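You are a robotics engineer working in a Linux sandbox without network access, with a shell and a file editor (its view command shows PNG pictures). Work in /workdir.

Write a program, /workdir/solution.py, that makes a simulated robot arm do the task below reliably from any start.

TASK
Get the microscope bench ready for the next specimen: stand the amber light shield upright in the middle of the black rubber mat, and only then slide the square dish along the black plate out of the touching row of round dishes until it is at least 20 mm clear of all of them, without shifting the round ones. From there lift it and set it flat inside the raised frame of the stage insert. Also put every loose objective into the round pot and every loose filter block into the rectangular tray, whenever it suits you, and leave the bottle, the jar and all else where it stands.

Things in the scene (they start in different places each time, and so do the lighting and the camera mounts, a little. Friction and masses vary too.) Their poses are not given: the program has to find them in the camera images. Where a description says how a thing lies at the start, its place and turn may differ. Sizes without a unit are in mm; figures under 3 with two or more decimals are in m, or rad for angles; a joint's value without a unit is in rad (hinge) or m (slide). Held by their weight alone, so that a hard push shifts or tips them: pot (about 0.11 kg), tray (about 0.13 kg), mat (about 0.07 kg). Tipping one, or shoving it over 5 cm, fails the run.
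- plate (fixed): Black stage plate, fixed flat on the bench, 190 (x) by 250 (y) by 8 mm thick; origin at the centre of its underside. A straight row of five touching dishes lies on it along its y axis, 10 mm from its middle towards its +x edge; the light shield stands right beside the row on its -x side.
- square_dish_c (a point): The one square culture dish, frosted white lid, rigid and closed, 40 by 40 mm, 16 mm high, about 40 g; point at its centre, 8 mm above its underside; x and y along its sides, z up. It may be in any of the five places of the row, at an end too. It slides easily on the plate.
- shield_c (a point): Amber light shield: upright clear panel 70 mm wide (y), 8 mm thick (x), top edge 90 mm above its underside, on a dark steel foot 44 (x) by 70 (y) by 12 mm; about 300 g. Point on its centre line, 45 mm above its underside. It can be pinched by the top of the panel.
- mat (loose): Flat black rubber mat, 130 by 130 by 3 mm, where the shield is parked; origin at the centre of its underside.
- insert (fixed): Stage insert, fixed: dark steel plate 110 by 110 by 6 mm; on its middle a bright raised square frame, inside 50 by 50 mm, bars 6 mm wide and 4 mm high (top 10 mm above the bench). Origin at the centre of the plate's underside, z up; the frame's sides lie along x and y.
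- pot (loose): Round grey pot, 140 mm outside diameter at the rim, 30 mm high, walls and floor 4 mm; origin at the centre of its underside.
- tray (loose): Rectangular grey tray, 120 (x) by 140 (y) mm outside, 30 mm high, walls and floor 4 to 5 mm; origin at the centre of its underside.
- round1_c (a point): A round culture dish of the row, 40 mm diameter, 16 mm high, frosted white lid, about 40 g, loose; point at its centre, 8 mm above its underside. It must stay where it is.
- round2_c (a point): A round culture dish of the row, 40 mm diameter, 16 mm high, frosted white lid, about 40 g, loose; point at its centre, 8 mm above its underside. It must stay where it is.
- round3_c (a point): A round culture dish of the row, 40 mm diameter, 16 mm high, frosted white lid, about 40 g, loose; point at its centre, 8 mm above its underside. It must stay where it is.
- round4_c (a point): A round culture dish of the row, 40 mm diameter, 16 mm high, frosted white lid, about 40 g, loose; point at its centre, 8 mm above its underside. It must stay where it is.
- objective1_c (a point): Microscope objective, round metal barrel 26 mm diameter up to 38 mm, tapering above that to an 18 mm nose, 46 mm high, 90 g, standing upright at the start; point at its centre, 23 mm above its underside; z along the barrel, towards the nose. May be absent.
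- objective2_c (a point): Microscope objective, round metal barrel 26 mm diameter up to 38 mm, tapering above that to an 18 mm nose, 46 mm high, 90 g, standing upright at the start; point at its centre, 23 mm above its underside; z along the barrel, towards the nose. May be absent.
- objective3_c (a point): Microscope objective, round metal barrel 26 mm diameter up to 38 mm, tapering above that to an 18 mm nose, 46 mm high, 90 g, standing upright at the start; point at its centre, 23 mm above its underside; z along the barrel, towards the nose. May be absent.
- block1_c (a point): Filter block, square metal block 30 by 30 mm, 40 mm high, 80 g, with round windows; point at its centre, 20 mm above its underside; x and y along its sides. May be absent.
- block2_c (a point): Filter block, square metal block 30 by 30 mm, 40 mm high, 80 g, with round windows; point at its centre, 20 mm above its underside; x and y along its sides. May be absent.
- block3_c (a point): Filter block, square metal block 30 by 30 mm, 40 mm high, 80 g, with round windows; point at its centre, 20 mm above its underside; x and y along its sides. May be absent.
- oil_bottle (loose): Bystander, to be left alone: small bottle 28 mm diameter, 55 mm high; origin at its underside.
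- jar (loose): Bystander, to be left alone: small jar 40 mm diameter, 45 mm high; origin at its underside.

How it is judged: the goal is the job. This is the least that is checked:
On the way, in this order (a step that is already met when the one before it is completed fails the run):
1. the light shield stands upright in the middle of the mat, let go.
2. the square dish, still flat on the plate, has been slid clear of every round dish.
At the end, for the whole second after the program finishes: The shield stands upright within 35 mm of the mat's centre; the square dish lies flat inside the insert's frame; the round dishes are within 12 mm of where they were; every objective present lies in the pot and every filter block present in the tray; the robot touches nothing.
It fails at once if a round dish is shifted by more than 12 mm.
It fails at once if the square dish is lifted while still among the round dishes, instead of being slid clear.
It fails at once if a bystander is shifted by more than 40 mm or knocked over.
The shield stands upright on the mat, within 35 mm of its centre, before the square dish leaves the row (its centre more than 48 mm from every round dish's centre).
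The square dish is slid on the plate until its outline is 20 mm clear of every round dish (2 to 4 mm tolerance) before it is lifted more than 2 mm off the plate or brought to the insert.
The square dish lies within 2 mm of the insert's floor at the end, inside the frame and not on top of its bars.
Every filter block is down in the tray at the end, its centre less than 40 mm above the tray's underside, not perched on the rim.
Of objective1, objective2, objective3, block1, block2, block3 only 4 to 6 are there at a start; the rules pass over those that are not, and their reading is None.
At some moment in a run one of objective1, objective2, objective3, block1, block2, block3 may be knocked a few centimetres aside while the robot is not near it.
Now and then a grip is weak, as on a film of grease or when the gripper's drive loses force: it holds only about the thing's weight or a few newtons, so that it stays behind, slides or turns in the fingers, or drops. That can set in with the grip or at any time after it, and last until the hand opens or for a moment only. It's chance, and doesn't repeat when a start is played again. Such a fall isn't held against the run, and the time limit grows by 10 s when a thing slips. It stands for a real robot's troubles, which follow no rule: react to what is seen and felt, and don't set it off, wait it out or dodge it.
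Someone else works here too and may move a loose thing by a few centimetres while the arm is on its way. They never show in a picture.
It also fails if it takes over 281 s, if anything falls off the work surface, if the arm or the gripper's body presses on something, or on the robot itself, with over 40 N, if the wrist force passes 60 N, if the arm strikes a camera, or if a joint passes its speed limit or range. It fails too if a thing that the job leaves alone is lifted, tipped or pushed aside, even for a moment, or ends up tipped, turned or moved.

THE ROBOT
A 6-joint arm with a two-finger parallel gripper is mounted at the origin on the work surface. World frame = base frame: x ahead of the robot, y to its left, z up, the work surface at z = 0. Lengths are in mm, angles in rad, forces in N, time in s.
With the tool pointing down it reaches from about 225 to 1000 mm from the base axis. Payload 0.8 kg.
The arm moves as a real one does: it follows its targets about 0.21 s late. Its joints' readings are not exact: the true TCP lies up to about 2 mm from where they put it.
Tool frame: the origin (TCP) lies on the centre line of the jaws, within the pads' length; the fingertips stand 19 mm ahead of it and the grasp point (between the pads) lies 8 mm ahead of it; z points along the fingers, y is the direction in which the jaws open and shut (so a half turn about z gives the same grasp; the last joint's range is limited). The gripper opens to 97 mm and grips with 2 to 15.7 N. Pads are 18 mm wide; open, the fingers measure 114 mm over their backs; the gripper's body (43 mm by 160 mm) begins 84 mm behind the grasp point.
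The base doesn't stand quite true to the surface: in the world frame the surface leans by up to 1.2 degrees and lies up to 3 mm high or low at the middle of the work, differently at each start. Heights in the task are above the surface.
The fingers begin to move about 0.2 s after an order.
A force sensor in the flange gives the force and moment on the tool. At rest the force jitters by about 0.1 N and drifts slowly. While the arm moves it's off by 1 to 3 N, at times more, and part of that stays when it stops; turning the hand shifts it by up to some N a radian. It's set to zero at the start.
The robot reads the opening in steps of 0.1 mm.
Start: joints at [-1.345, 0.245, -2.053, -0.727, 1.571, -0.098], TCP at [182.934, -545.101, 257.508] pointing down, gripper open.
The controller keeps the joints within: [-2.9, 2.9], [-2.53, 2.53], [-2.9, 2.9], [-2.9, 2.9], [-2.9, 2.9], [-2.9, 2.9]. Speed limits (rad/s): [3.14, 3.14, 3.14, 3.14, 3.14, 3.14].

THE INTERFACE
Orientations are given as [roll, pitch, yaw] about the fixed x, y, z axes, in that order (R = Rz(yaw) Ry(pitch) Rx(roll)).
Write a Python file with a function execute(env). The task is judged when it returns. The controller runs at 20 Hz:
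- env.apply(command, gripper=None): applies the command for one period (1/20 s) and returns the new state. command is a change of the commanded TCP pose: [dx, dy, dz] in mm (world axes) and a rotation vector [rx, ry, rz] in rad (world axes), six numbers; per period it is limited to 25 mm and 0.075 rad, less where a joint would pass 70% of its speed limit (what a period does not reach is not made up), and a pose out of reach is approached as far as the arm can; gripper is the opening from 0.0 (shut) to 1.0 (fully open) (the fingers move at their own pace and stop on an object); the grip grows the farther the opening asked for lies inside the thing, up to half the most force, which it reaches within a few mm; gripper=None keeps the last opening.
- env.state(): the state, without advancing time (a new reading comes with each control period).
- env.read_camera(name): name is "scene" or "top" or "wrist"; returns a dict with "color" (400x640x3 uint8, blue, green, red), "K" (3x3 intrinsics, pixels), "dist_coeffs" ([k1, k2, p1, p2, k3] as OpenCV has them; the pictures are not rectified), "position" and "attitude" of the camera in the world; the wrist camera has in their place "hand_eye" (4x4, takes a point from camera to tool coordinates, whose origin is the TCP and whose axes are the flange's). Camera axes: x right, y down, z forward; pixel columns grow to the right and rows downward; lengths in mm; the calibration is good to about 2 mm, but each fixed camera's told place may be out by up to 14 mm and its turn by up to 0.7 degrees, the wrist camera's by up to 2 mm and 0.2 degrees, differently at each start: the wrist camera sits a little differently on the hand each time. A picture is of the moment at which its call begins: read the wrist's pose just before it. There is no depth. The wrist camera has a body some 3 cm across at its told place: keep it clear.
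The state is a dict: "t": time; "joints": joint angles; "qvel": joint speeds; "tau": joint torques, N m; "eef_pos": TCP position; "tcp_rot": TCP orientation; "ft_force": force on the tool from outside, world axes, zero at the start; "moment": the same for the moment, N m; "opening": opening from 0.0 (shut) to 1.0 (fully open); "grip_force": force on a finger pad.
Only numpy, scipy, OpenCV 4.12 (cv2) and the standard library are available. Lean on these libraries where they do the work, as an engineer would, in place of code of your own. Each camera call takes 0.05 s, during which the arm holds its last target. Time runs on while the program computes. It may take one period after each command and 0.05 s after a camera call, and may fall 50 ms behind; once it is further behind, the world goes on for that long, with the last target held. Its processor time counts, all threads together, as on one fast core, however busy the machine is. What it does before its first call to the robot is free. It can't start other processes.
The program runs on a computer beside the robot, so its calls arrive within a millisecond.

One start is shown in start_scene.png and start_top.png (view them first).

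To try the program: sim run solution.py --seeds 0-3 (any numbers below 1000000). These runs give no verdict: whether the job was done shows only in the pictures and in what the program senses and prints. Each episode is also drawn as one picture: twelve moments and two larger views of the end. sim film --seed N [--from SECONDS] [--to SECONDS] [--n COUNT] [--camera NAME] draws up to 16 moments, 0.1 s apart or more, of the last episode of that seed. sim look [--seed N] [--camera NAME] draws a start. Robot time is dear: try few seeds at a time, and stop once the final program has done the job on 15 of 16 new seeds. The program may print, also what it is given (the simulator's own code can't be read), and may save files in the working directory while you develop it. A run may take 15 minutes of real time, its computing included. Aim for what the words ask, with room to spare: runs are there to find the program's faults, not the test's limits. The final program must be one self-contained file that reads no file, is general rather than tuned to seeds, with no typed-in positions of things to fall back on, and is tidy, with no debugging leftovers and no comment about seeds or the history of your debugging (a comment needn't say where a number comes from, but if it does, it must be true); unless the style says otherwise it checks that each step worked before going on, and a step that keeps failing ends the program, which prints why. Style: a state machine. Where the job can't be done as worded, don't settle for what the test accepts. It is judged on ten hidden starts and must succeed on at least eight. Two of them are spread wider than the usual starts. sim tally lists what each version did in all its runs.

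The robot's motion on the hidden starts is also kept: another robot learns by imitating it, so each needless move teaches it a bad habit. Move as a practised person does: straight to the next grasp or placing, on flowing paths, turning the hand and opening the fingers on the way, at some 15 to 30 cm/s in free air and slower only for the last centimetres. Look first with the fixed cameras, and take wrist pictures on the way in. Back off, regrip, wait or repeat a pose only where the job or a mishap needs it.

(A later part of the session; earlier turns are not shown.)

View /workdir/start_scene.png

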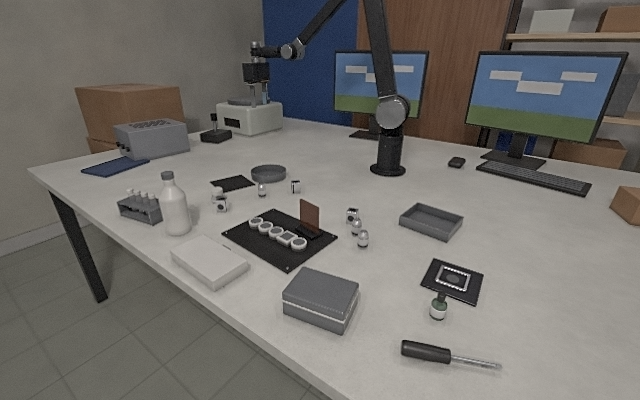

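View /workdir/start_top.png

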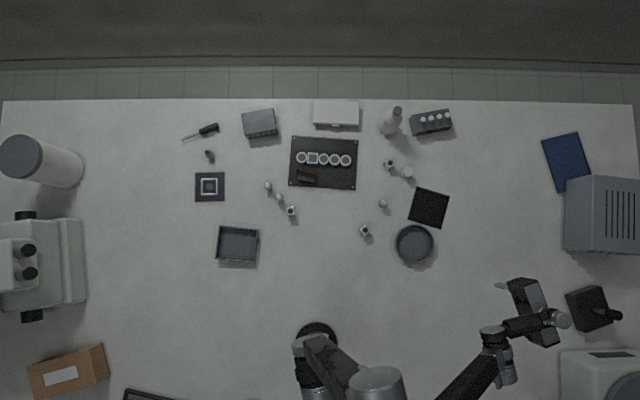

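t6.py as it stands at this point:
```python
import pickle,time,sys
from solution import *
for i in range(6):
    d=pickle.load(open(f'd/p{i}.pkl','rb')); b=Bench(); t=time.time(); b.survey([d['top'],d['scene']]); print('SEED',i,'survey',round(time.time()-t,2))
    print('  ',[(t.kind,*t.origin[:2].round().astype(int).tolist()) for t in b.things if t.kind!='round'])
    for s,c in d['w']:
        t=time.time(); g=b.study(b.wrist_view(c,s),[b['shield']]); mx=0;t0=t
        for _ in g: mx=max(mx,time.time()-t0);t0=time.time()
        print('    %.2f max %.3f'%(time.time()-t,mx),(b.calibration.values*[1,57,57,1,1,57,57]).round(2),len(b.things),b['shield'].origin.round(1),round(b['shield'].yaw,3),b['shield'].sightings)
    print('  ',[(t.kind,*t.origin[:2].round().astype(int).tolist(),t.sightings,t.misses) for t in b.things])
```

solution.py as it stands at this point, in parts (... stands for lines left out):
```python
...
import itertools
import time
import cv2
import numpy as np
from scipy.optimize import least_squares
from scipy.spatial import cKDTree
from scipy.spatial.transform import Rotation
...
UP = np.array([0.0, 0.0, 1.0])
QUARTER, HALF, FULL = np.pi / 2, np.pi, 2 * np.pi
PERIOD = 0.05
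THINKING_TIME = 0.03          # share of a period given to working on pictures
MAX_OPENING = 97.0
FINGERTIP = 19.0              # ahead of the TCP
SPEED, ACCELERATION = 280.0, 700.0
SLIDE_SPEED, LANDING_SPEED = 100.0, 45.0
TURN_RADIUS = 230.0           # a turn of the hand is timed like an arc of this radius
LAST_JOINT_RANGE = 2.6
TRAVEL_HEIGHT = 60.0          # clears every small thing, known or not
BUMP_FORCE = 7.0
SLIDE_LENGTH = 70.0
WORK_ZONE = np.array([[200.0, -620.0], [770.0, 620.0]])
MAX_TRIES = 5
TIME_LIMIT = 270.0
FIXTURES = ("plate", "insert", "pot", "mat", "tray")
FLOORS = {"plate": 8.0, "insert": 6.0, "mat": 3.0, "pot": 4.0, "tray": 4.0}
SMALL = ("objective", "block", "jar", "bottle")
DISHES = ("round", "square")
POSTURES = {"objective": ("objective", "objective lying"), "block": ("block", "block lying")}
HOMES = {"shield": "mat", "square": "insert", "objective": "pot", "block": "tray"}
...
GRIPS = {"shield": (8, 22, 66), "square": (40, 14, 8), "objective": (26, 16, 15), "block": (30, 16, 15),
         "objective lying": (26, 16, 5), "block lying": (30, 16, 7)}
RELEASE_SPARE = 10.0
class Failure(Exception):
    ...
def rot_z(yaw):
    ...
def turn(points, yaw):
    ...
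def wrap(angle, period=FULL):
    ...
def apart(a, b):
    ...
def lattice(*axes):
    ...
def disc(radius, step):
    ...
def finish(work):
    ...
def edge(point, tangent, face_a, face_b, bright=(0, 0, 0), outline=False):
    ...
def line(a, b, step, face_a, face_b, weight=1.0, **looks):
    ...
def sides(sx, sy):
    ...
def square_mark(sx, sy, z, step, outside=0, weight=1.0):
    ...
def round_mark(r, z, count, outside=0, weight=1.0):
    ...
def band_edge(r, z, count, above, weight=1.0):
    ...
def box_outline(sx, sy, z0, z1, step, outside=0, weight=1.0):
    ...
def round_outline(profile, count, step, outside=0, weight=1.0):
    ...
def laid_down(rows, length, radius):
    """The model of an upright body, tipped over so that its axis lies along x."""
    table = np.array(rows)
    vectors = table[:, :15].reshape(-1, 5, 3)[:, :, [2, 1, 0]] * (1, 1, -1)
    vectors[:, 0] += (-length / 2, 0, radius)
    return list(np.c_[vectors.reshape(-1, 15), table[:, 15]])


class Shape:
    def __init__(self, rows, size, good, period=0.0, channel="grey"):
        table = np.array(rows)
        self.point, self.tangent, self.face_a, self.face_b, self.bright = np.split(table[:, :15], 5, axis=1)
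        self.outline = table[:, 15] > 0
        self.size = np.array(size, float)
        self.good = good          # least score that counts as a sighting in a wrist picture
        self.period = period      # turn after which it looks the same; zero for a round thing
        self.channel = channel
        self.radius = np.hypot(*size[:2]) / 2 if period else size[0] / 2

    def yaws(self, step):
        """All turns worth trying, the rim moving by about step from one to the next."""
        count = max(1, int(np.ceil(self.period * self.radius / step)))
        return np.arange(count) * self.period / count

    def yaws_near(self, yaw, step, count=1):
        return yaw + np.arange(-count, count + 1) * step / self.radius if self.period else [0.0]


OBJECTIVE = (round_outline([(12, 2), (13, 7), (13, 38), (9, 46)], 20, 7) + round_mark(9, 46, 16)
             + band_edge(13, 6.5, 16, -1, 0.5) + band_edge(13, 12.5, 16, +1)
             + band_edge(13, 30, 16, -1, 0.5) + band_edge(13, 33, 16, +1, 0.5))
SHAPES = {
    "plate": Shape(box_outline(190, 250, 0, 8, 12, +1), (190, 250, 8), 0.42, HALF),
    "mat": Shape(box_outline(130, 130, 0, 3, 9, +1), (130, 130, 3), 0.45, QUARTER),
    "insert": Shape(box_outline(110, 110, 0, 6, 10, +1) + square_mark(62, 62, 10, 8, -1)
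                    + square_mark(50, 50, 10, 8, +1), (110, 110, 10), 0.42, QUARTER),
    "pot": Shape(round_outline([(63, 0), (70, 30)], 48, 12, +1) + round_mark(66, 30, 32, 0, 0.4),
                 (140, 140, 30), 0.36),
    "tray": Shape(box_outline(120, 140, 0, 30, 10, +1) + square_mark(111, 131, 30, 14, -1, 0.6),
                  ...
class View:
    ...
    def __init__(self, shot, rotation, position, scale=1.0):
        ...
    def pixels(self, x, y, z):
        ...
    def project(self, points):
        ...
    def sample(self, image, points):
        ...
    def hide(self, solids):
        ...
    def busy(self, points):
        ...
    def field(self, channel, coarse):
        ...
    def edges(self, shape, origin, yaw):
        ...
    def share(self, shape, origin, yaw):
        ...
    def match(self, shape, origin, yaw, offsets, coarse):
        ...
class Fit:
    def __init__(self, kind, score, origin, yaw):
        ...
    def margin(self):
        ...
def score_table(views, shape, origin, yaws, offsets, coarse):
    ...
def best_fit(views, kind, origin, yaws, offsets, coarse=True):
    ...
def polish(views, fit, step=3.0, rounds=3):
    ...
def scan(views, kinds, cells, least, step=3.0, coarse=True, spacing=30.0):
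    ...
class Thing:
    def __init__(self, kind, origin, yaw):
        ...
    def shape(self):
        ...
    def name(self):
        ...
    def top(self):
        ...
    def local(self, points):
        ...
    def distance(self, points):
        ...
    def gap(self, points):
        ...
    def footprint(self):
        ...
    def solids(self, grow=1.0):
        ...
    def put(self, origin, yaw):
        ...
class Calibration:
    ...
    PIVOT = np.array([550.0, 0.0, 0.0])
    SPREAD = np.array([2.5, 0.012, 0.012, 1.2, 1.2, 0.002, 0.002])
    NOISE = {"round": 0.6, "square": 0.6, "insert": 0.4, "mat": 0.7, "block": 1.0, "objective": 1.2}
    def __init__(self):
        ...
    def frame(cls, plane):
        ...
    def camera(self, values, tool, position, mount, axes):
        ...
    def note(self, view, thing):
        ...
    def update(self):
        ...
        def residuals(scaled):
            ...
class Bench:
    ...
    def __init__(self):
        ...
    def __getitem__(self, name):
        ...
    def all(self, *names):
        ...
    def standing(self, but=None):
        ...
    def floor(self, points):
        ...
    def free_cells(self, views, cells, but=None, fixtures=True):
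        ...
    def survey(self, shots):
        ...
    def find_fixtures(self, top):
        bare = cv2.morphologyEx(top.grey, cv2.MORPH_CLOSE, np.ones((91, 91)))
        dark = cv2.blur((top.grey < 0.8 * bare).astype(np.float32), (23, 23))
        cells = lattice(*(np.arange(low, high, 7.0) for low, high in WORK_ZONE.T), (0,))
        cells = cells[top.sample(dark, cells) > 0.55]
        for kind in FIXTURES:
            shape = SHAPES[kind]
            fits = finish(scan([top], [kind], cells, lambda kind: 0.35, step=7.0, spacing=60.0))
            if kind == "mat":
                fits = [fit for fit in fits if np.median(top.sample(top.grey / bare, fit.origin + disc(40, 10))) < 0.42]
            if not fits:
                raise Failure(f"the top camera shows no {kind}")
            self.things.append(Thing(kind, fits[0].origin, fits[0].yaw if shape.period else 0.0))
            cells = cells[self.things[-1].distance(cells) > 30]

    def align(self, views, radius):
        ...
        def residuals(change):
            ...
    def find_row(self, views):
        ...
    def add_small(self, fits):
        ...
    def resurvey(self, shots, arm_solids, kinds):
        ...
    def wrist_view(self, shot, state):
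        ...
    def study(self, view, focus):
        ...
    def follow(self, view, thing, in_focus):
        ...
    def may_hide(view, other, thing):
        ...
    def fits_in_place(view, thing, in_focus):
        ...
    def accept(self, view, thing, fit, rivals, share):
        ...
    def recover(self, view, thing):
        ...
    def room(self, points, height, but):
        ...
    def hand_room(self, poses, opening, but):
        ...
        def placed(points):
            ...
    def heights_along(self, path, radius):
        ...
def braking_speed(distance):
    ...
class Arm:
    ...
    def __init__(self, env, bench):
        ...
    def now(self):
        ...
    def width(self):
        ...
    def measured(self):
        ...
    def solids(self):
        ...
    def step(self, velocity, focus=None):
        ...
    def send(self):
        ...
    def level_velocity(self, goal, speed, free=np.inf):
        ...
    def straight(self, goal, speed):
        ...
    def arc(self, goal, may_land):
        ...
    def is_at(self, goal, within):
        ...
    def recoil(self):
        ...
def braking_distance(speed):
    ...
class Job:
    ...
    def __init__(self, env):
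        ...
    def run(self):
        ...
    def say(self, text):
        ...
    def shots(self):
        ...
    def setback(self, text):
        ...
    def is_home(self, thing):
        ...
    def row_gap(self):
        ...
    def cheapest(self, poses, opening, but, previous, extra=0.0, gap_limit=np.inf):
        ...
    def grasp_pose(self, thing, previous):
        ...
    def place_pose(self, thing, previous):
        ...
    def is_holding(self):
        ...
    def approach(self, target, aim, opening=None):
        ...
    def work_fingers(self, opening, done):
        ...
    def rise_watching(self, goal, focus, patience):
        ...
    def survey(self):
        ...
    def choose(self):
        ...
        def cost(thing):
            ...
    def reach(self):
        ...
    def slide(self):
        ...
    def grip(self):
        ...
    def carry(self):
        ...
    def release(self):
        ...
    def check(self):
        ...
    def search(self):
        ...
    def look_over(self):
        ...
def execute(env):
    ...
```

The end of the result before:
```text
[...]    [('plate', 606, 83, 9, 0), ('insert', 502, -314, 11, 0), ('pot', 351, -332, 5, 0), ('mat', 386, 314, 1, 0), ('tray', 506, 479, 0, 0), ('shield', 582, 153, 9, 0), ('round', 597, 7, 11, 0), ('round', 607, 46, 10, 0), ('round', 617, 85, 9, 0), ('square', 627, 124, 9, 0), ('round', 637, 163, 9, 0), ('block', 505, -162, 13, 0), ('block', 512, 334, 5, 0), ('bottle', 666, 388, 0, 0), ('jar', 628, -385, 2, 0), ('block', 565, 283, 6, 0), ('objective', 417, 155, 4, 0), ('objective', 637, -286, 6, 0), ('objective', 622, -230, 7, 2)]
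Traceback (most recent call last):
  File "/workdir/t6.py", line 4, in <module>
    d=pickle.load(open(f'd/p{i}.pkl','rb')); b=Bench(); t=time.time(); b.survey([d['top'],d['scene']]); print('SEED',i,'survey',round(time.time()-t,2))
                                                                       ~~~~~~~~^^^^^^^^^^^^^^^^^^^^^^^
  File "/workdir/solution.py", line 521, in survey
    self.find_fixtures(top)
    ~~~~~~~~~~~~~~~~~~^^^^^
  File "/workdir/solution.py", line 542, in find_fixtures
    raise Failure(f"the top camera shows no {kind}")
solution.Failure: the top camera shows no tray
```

```bash
cd /workdir; cat > t7.py <<'E'
import pickle,time,sys
from solution import *
B=pickle.load(open('B.pkl','rb'))
for i in range(6):
    d=pickle.load(open(f'd/p{i}.pkl','rb')); shot=d['top']; top=View(shot, Rotation.from_euler("xyz", shot["attitude"]).as_matrix(), shot["position"])
    bare = cv2.morphologyEx(top.grey, cv2.MORPH_CLOSE, np.ones((91, 91)))
    dark = cv2.blur((top.grey < 0.8 * bare).astype(np.float32), (23, 23))
    for n,(s,o,y) in B[i].items():
        f=polish([top],best_fit([top],n,o,SHAPES[n].yaws(7),disc(14,3)),4)
        c=best_fit([top],n,o+[3.5,3.5,0],SHAPES[n].yaws(14),disc(14,7))
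        print(i,n,top.sample(dark,o[None]).round(2),np.median(top.sample(top.grey / bare, o + disc(40, 10))).round(2),round(f.score,2),round(c.score,2),round(polish([top],c,7).score,2))
E
python3 t7.py
```

```text
0 plate [0.84] 0.33 0.86 0.47 0.86
0 insert [0.84] 0.4 0.76 0.29 0.75
0 pot [1.] 0.64 0.65 0.49 0.65
0 mat [1.] 0.25 0.88 0.42 0.87
0 tray [1.] 0.62 0.43 0.28 0.43
1 plate [0.85] 0.36 0.8 0.45 0.8
1 insert [0.92] 0.39 0.79 0.28 0.79
1 pot [1.] 0.56 0.6 0.45 0.6
1 mat [1.] 0.13 0.8 0.43 0.8
1 tray [1.] 0.5 0.32 0.21 0.32
2 plate [0.82] 0.56 0.87 0.45 0.87
2 insert [0.92] 0.36 0.74 0.29 0.74
2 pot [1.] 0.65 0.55 0.35 0.55
2 mat [1.] 0.22 0.84 0.42 0.84
2 tray [1.] 0.63 0.37 0.19 0.36
3 plate [0.86] 0.27 0.86 0.46 0.85
3 insert [0.94] 0.33 0.75 0.3 0.74
3 pot [1.] 0.6 0.5 0.33 0.5
3 mat [1.] 0.19 0.88 0.43 0.88
3 tray [1.] 0.54 0.31 0.19 0.31
4 plate [0.85] 0.45 0.8 0.45 0.8
4 insert [0.96] 0.29 0.77 0.28 0.77
4 pot [1.] 0.55 0.73 0.51 0.73
4 mat [1.] 0.2 0.82 0.42 0.82
4 tray [1.] 0.57 0.33 0.16 0.33
5 plate [0.85] 0.35 0.84 0.47 0.84
5 insert [0.94] 0.38 0.75 0.3 0.74
5 pot [1.] 0.6 0.56 0.37 0.56
5 mat [1.] 0.19 0.84 0.41 0.84
5 tray [1.] 0.52 0.36 0.2 0.36
```

```bash
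cd /workdir; sed -i 's/square_mark(111, 131, 30, 14, -1, 0.6)/square_mark(111, 131, 30, 14, 0, 0.3)/; s/lambda kind: 0.35, step=7.0/lambda kind: 0.3, step=7.0/' solution.py; python3 t7.py | grep tray;OMP_NUM_THREADS=1 python3 t6.py
```

```text
0 tray [1.] 0.62 0.7 0.45 0.7
1 tray [1.] 0.5 0.74 0.47 0.73
2 tray [1.] 0.63 0.49 0.34 0.49
3 tray [1.] 0.54 0.63 0.44 0.63
4 tray [1.] 0.57 0.64 0.38 0.63
5 tray [1.] 0.52 0.65 0.46 0.65
SEED 0 survey 1.41
   [('plate', 608, 90), ('insert', 504, -312), ('pot', 348, -327), ('mat', 384, 319), ('tray', 505, 478), ('shield', 584, 156), ('square', 628, 126), ('block', 510, 340), ('block', 506, -161), ('bottle', 665, 387), ('block', 563, 287), ('jar', 628, -384), ('objective', 413, 158), ('objective', 637, -285), ('objective', 622, -227)]
    0.00 max 0.005 [0. 0. 0. 0. 0. 0. 0.] 19 [583.7 155.9   8. ] 2.92 0
    0.03 max 0.021 [0. 0. 0. 0. 0. 0. 0.] 19 [585.6 152.9   8. ] 2.92 0
    0.03 max 0.016 [0. 0. 0. 0. 0. 0. 0.] 19 [585.6 152.9   8. ] 2.92 0
    0.04 max 0.015 [-0.67  0.04  0.22  0.01  1.58 -0.06  0.  ] 19 [585.6 152.9   8. ] 2.92 0
    0.19 max 0.016 [-0.32  0.12  0.29 -0.08  2.48 -0.1  -0.01] 19 [584.1 158.5   8. ] 2.939 1
    0.24 max 0.017 [ 0.91  0.17  0.51 -0.05  2.67 -0.09 -0.01] 19 [582.9 154.4   8. ] 2.952 2
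    0.25 max 0.018 [ 1.08  0.13  0.54 -0.15  2.7  -0.1  -0.02] 19 [583.3 153.3   8. ] 2.952 3
    0.21 max 0.015 [ 1.4   0.12  0.59 -0.11  3.01 -0.07 -0.02] 19 [582.9 152.9   8. ] 2.939 4
    0.15 max 0.013 [ 2.04  0.03  0.7  -0.09  3.3  -0.03 -0.05] 19 [582.9 152.9   8. ] 2.925 5
    0.14 max 0.012 [ 2.15  0.03  0.71 -0.09  3.41 -0.02 -0.06] 19 [582.9 153.3   8. ] 2.925 6
    0.13 max 0.012 [ 2.22  0.01  0.71 -0.11  3.39 -0.02 -0.07] 19 [582.9 152.5   8. ] 2.925 7
    0.12 max 0.011 [ 2.38  0.01  0.72 -0.22  3.4  -0.01 -0.08] 19 [582.9 152.5   8. ] 2.966 8
    0.12 max 0.011 [ 2.64  0.    0.72 -0.47  3.3  -0.01 -0.1 ] 19 [582.2 152.9   8. ] 2.966 9
    0.16 max 0.014 [ 2.75 -0.01  0.71 -0.55  3.17 -0.02 -0.11] 19 [582.2 152.9   8. ] 2.966 9
    0.16 max 0.013 [ 2.77 -0.    0.71 -0.55  3.17 -0.02 -0.12] 19 [582.2 152.9   8. ] 2.966 9
   [('plate', 606, 83, 9, 0), ('insert', 502, -314, 11, 0), ('pot', 351, -331, 5, 0), ('mat', 385, 315, 1, 0), ('tray', 505, 479, 0, 0), ('shield', 582, 153, 9, 0), ('round', 597, 7, 11, 0), ('round', 607, 46, 10, 0), ('round', 617, 85, 9, 0), ('square', 627, 124, 9, 0), ('round', 637, 163, 9, 0), ('block', 512, 334, 5, 0), ('block', 505, -162, 13, 0), ('bottle', 666, 388, 0, 0), ('block', 565, 283, 6, 0), ('jar', 628, -385, 2, 0), ('objective', 416, 154, 4, 0), ('objective', 637, -286, 6, 0), ('objective', 622, -230, 7, 2)]
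SEED 1 survey 1.32
   [('plate', 582, 28), ('insert', 383, 236), ('pot', 543, 443), ('mat', 331, -315), ('tray', 429, -493), ('shield', 558, -66), ('square', 610, -48), ('block', 528, 257), ('bottle', 610, 356), ('block', 573, 207), ('objective', 442, -67), ('objective', 492, 185), ('jar', 616, -376)]
    0.03 max 0.024 [0. 0. 0. 0. 0. 0. 0.] 17 [560.9 -85.2   8. ] 0.294 0
    0.03 max 0.018 [0. 0. 0. 0. 0. 0. 0.] 17 [560.9 -85.2   8. ] 0.294 0
    0.03 max 0.016 [0. 0. 0. 0. 0. 0. 0.] 17 [560.9 -85.2   8. ] 0.294 0
    0.05 max 0.016 [0. 0. 0. 0. 0. 0. 0.] 17 [559.1 -81.9   8. ] 0.294 1
    0.23 max 0.018 [-0.14 -0.08 -0.22 -0.07  2.95 -0.04  0.  ] 17 [558.7 -80.4   8. ] 0.322 2
    0.21 max 0.015 [-2.23 -0.53 -0.36 -0.55  3.98 -0.02 -0.02] 17 [557.9 -82.2   8. ] 0.335 3
    0.22 max 0.016 [-2.39 -0.67 -0.32 -0.73  4.26 -0.02 -0.02] 17 [556.1 -83.4   8. ] 0.335 4
    0.18 max 0.013 [-2.34 -0.75 -0.26 -0.69  4.4  -0.02 -0.03] 17 [555.7 -83.7   8. ] 0.322 5
    0.15 max 0.014 [-1.71 -0.76 -0.13 -0.52  4.94  0.03 -0.07] 17 [555.3 -85.6   8. ] 0.308 6
    0.14 max 0.012 [-1.49 -0.79 -0.08 -0.51  5.09  0.05 -0.08] 17 [555.3 -86.4   8. ] 0.308 7
    0.14 max 0.012 [-1.44 -0.79 -0.08 -0.54  5.1   0.06 -0.09] 17 [555.7 -83.4   8. ] 0.308 8
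    0.10 max 0.011 [-1.44 -0.82 -0.03 -0.49  5.39  0.1  -0.08] 17 [555.7 -83.    8. ] 0.322 9
    0.10 max 0.010 [-1.34 -0.83 -0.01 -0.55  5.35  0.1  -0.08] 17 [555.7 -84.1   8. ] 0.335 10
    0.12 max 0.010 [-1.24 -0.82 -0.02 -0.67  5.22  0.09 -0.09] 17 [555.3 -84.1   8. ] 0.322 11
    0.11 max 0.014 [-1.23 -0.83 -0.01 -0.72  5.22  0.09 -0.08] 17 [555.3 -84.1   8. ] 0.322 12
   [('plate', 581, 9, 10, 0), ('insert', 384, 221, 0, 0), ('pot', 544, 428, 0, 0), ('mat', 328, -332, 6, 0), ('tray', 431, -513, 2, 0), ('shield', 555, -84, 12, 0), ('square', 607, -64, 12, 0), ('round', 599, -25, 11, 0), ('round', 591, 15, 11, 0), ('round', 582, 54, 11, 0), ('round', 573, 93, 9, 0), ('block', 527, 242, 7, 0), ('bottle', 609, 341, 5, 0), ('block', 572, 191, 8, 0), ('objective', 439, -85, 7, 0), ('objective', 491, 170, 8, 0), ('jar', 617, -392, 1, 0)]
SEED 2 survey 1.35
   [('plate', 594, 85), ('insert', 507, -305), ('pot', 431, 406), ('mat', 384, 231), ('tray', 381, -192), ('shield', 545, 91), ('square', 604, 85), ('bottle', 658, 408), ('block', 551, 278), ('block', 619, 318), ('block', 507, -189), ('objective', 706, -127), ('jar', 665, -366), ('objective', 409, 102), ('objective', 451, -32), ('block', 591, 294)]
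    0.00 max 0.003 [0. 0. 0. 0. 0. 0. 0.] 20 [544.7  91.    8. ] -0.052 0
    0.02 max 0.014 [0. 0. 0. 0. 0. 0. 0.] 20 [545.9  86.9   8. ] -0.052 0
    0.02 max 0.010 [0. 0. 0. 0. 0. 0. 0.] 20 [545.9  86.9   8. ] -0.052 0
    0.04 max 0.014 [-1.76  0.07  0.44 -0.11  1.07 -0.03 -0.01] 20 [545.9  86.9   8. ] -0.052 0
    0.16 max 0.013 [-3.76  0.17  0.22 -0.4   2.33 -0.1  -0.03] 20 [548.1  91.    8. ] -0.052 1
    0.26 max 0.013 [-2.96  0.63  0.25 -0.76  2.71 -0.11 -0.07] 20 [547.  91.   8.] -0.052 2
    0.28 max 0.014 [-2.65  0.77  0.23 -1.03  2.89 -0.11 -0.09] 19 [547.   90.2   8. ] -0.052 3
    0.18 max 0.014 [-2.32  0.94  0.26 -0.88  3.22 -0.07 -0.09] 19 [546.6  89.9   8. ] -0.052 4
    0.12 max 0.011 [-1.57  1.04  0.33 -1.04  3.52 -0.02 -0.13] 19 [547.   89.5   8. ] -0.079 5
    0.11 max 0.010 [-1.45  1.13  0.31 -0.96  3.62 -0.   -0.16] 19 [547.   89.5   8. ] -0.079 6
    0.11 max 0.011 [-1.28  1.03  0.33 -1.05  3.63  0.01 -0.17] 19 [547.4  89.9   8. ] -0.079 7
    0.11 max 0.011 [-1.05  1.02  0.34 -1.27  3.7   0.02 -0.18] 19 [546.2  90.2   8. ] -0.061 8
    0.12 max 0.011 [-0.96  1.05  0.36 -1.38  3.78  0.03 -0.17] 19 [547.   89.5   8. ] -0.033 9
    0.09 max 0.011 [-0.9   1.12  0.35 -1.55  3.82  0.03 -0.16] 19 [547.   89.5   8. ] -0.033 9
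    0.10 max 0.014 [-0.93  1.1   0.36 -1.54  3.88  0.04 -0.15] 19 [547.   89.5   8. ] -0.033 9
   [('plate', 598, 80, 9, 0), ('insert', 507, -305, 11, 0), ('pot', 440, 404, 1, 0), ('mat', 376, 253, 2, 0), ('tray', 384, -191, 3, 0), ('shield', 547, 89, 9, 0), ('round', 611, 4, 11, 0), ('round', 610, 44, 10, 0), ('square', 608, 84, 9, 0), ('round', 607, 125, 9, 0), ('round', 606, 165, 9, 0), ('bottle', 665, 405, 0, 0), ('block', 557, 276, 6, 0), ('block', 625, 314, 4, 0), ('block', 509, -188, 13, 0), ('objective', 707, -130, 5, 0), ('jar', 665, -370, 2, 0), ('objective', 415, 103, 5, 0), ('objective', 452, -32, 6, 0)]
SEED 3 survey 1.21
   [('plate', 667, 88), ('insert', 582, -310), ('pot', 358, 340), ('mat', 547, 399), ('tray', 360, -276), ('shield', 608, 41), ('square', 660, 7), ('block', 436, 27), ('block', 500, 230), ('block', 473, -62), ('objective', 593, -122), ('jar', 688, -350), ('bottle', 656, 395), ('objective', 455, 130)]
    0.00 max 0.002 [0. 0. 0. 0. 0. 0. 0.] 18 [608.   40.8   8. ] 3.033 0
    0.00 max 0.002 [0. 0. 0. 0. 0. 0. 0.] 18 [608.   40.8   8. ] 3.033 0
    0.03 max 0.014 [0. 0. 0. 0. 0. 0. 0.] 18 [604.3  35.1   8. ] 3.033 0
    0.05 max 0.015 [-1.73  0.14  0.13 -0.16  0.35  0.02 -0.04] 18 [604.3  35.1   8. ] 3.033 0
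    0.11 max 0.010 [-3.23  0.2   0.21 -0.31  1.43  0.   -0.05] 18 [608.   39.3   8. ] 3.092 1
    0.26 max 0.014 [-2.51  0.54  0.26 -0.33  2.11 -0.   -0.06] 18 [607.3  38.9   8. ] 3.119 2
    0.25 max 0.013 [-1.8   0.81  0.18 -0.35  2.71  0.03 -0.05] 18 [607.3  37.8   8. ] 3.119 3
    0.18 max 0.014 [-2.37  0.47  0.29 -0.13  4.01 -0.01 -0.08] 19 [607.3  38.1   8. ] 3.105 4
    0.11 max 0.012 [-1.67  0.48  0.49 -0.13  4.25  0.05 -0.11] 19 [607.3  35.9   8. ] 3.119 5
    0.11 max 0.011 [-1.31  0.47  0.61 -0.11  4.44  0.08 -0.13] 19 [606.9  36.6   8. ] 3.119 6
    0.12 max 0.011 [-0.82  0.39  0.53 -0.08  3.93  0.04 -0.2 ] 19 [606.9  35.9   8. ] 3.105 7
    0.11 max 0.010 [-1.55  0.5   0.47  0.09  3.91 -0.01 -0.11] 19 [606.9  35.9   8. ] 3.119 8
    0.16 max 0.010 [-1.43  0.41  0.37  0.18  3.26 -0.06 -0.18] 19 [607.3  35.1   8. ] 3.119 9
    0.11 max 0.010 [-1.64  0.39  0.46  0.18  3.36 -0.06 -0.17] 19 [607.3  35.1   8. ] 3.119 9
    0.10 max 0.010 [-1.7   0.4   0.44  0.21  3.43 -0.06 -0.15] 19 [607.3  35.1   8. ] 3.119 9
   [('plate', 668, 86, 2, 0), ('insert', 580, -314, 8, 0), ('pot', 360, 340, 0, 0), ('mat', 552, 396, 2, 0), ('tray', 362, -272, 3, 0), ('shield', 607, 35, 9, 0), ('square', 661, 3, 11, 0), ('round', 669, 42, 9, 0), ('round', 678, 81, 9, 0), ('round', 687, 120, 9, 0), ('round', 695, 160, 4, 0), ('block', 438, 25, 6, 0), ('block', 504, 227, 8, 0), ('block', 473, -65, 8, 0), ('objective', 591, -128, 7, 0), ('jar', 685, -353, 2, 0), ('bottle', 659, 395, 0, 0), ('objective', 459, 128, 6, 0), ('objective', 412, -130, 2, 0)]
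SEED 4 survey 1.21
   [('plate', 640, -114), ('insert', 428, 129), ('pot', 422, -413), ('mat', 432, 365), ('tray', 344, -247), ('shield', 595, -93), ('square', 650, -116), ('block', 552, 311), ('bottle', 680, 308), ('block', 590, -292), ('block', 512, -14), ('jar', 668, -355), ('objective', 422, -99), ('objective', 617, 361)]
    0.01 max 0.009 [0. 0. 0. 0. 0. 0. 0.] 18 [ 600.6 -101.4    8. ] 2.859 0
    0.01 max 0.009 [0. 0. 0. 0. 0. 0. 0.] 18 [ 600.6 -101.4    8. ] 2.859 0
    0.02 max 0.014 [0. 0. 0. 0. 0. 0. 0.] 18 [ 600.6 -101.4    8. ] 2.859 0
    0.06 max 0.014 [0. 0. 0. 0. 0. 0. 0.] 18 [601.8 -98.    8. ] 2.873 1
    0.07 max 0.015 [-0.52 -0.04 -0.04 -0.12  0.34  0.   -0.01] 18 [600.3 -98.8   8. ] 2.886 2
    0.25 max 0.016 [-1.42 -0.39 -0.13 -0.63  2.26 -0.07 -0.03] 18 [599.5 -97.7   8. ] 2.886 3
    0.25 max 0.017 [-1.23 -0.47 -0.14 -0.62  2.37 -0.05 -0.03] 18 [ 598.4 -100.3    8. ] 2.873 4
    0.21 max 0.016 [-1.17 -0.46 -0.16 -0.56  2.73 -0.03 -0.04] 18 [ 598.4 -100.3    8. ] 2.886 5
    0.13 max 0.012 [-0.79 -0.39 -0.13 -0.87  3.1   0.03 -0.04] 18 [ 598.4 -104.     8. ] 2.9 6
    0.12 max 0.015 [-0.75 -0.42 -0.14 -0.82  3.31  0.05 -0.05] 18 [ 598.4 -104.     8. ] 2.9 6
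    0.14 max 0.012 [-0.6  -0.44 -0.14 -0.86  3.35  0.06 -0.06] 18 [ 597.6 -103.3    8. ] 2.9 7
    0.12 max 0.011 [-0.56 -0.45 -0.13 -0.79  3.51  0.08 -0.07] 18 [ 598.  -100.7    8. ] 2.886 8
    0.11 max 0.012 [-0.4  -0.5  -0.13 -0.81  3.55  0.09 -0.09] 18 [ 598.  -100.7    8. ] 2.886 9
    0.13 max 0.013 [-0.32 -0.54 -0.15 -0.85  3.63  0.1  -0.09] 18 [ 597.6 -101.     8. ] 2.9 10
    0.13 max 0.012 [-0.23 -0.53 -0.14 -0.93  3.67  0.11 -0.09] 18 [ 597.6 -100.7    8. ] 2.9 11
   [('plate', 645, -121, 4, 0), ('insert', 433, 123, 5, 0), ('pot', 424, -421, 9, 0), ('mat', 437, 360, 4, 0), ('tray', 348, -253, 3, 0), ('shield', 598, -101, 11, 0), ('round', 637, -202, 9, 0), ('round', 645, -163, 9, 0), ('square', 654, -123, 10, 0), ('round', 663, -84, 11, 0), ('round', 671, -45, 11, 0), ('block', 557, 305, 6, 0), ('bottle', 685, 301, 2, 0), ('block', 594, -300, 7, 0), ('block', 516, -21, 11, 0), ('jar', 673, -364, 2, 0), ('objective', 426, -105, 5, 0), ('objective', 623, 355, 2, 0)]
SEED 5 survey 1.09
   [('plate', 573, 119), ('insert', 458, -296), ('pot', 433, 442), ('mat', 366, 264), ('tray', 467, -132), ('shield', 526, 57), ('square', 574, 38), ('block', 402, 145), ('bottle', 681, 351), ('block', 623, -208), ('block', 626, -274), ('jar', 656, -368), ('objective', 560, 312), ('objective', 602, 355), ('block', 409, 115)]
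    0.02 max 0.015 [0. 0. 0. 0. 0. 0. 0.] 19 [520.   39.5   8. ] 3.059 0
    0.01 max 0.009 [0. 0. 0. 0. 0. 0. 0.] 19 [520.   39.5   8. ] 3.059 0
    0.01 max 0.010 [0. 0. 0. 0. 0. 0. 0.] 19 [520.   39.5   8. ] 3.059 0
    0.04 max 0.013 [-2.25  0.22  1.24  0.02  1.59 -0.09 -0.01] 19 [527.9  50.    8. ] 3.059 1
    0.18 max 0.016 [-2.64  0.13  1.42 -0.24  2.13 -0.04 -0.04] 19 [527.2  50.7   8. ] 3.086 2
    0.28 max 0.016 [-3.96  0.13  0.85 -1.88  3.6  -0.01 -0.14] 19 [526.4  53.    8. ] 3.086 3
    0.33 max 0.018 [-3.31  0.07  0.84 -2.91  3.68 -0.01 -0.16] 19 [523.4  51.9   8. ] 3.086 4
    0.30 max 0.016 [-3.04  0.16  0.82 -2.88  3.95  0.01 -0.18] 19 [522.3  51.5   8. ] 3.073 5
    0.16 max 0.013 [-2.45  0.1   0.91 -2.6   4.05  0.04 -0.24] 19 [522.3  50.7   8. ] 3.059 6
    0.15 max 0.013 [-2.34  0.08  0.91 -2.46  4.11  0.04 -0.26] 19 [522.7  51.5   8. ] 3.059 7
    0.19 max 0.010 [-2.44  0.1   0.91 -2.4   4.1   0.04 -0.25] 19 [522.7  51.9   8. ] 3.059 8
    0.12 max 0.011 [-2.1   0.04  0.95 -2.83  4.23  0.06 -0.25] 19 [522.3  51.9   8. ] 3.118 9
    0.12 max 0.015 [-2.28  0.09  0.99 -2.79  4.56  0.09 -0.19] 19 [522.3  50.    8. ] 3.086 10
    0.11 max 0.012 [-2.23  0.2   0.98 -2.77  4.69  0.11 -0.19] 19 [522.3  54.5   8. ] 3.1 11
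    0.12 max 0.015 [-2.24  0.22  0.97 -2.65  4.74  0.12 -0.2 ] 19 [522.3  54.9   8. ] 3.1 12
   [('plate', 573, 113, 8, 0), ('insert', 454, -303, 12, 0), ('pot', 435, 432, 0, 0), ('mat', 365, 259, 2, 0), ('tray', 461, -139, 7, 0), ('shield', 522, 55, 12, 0), ('square', 572, 32, 12, 0), ('round', 577, 72, 10, 0), ('round', 581, 112, 9, 0), ('round', 585, 152, 9, 0), ('round', 590, 192, 9, 0), ('block', 402, 139, 4, 0), ('bottle', 680, 344, 1, 0), ('block', 619, -215, 9, 0), ('block', 622, -282, 6, 0), ('jar', 655, -377, 1, 0), ('objective', 560, 305, 6, 0), ('objective', 601, 348, 4, 0), ('block', 433, 126, 2, 1)]
```

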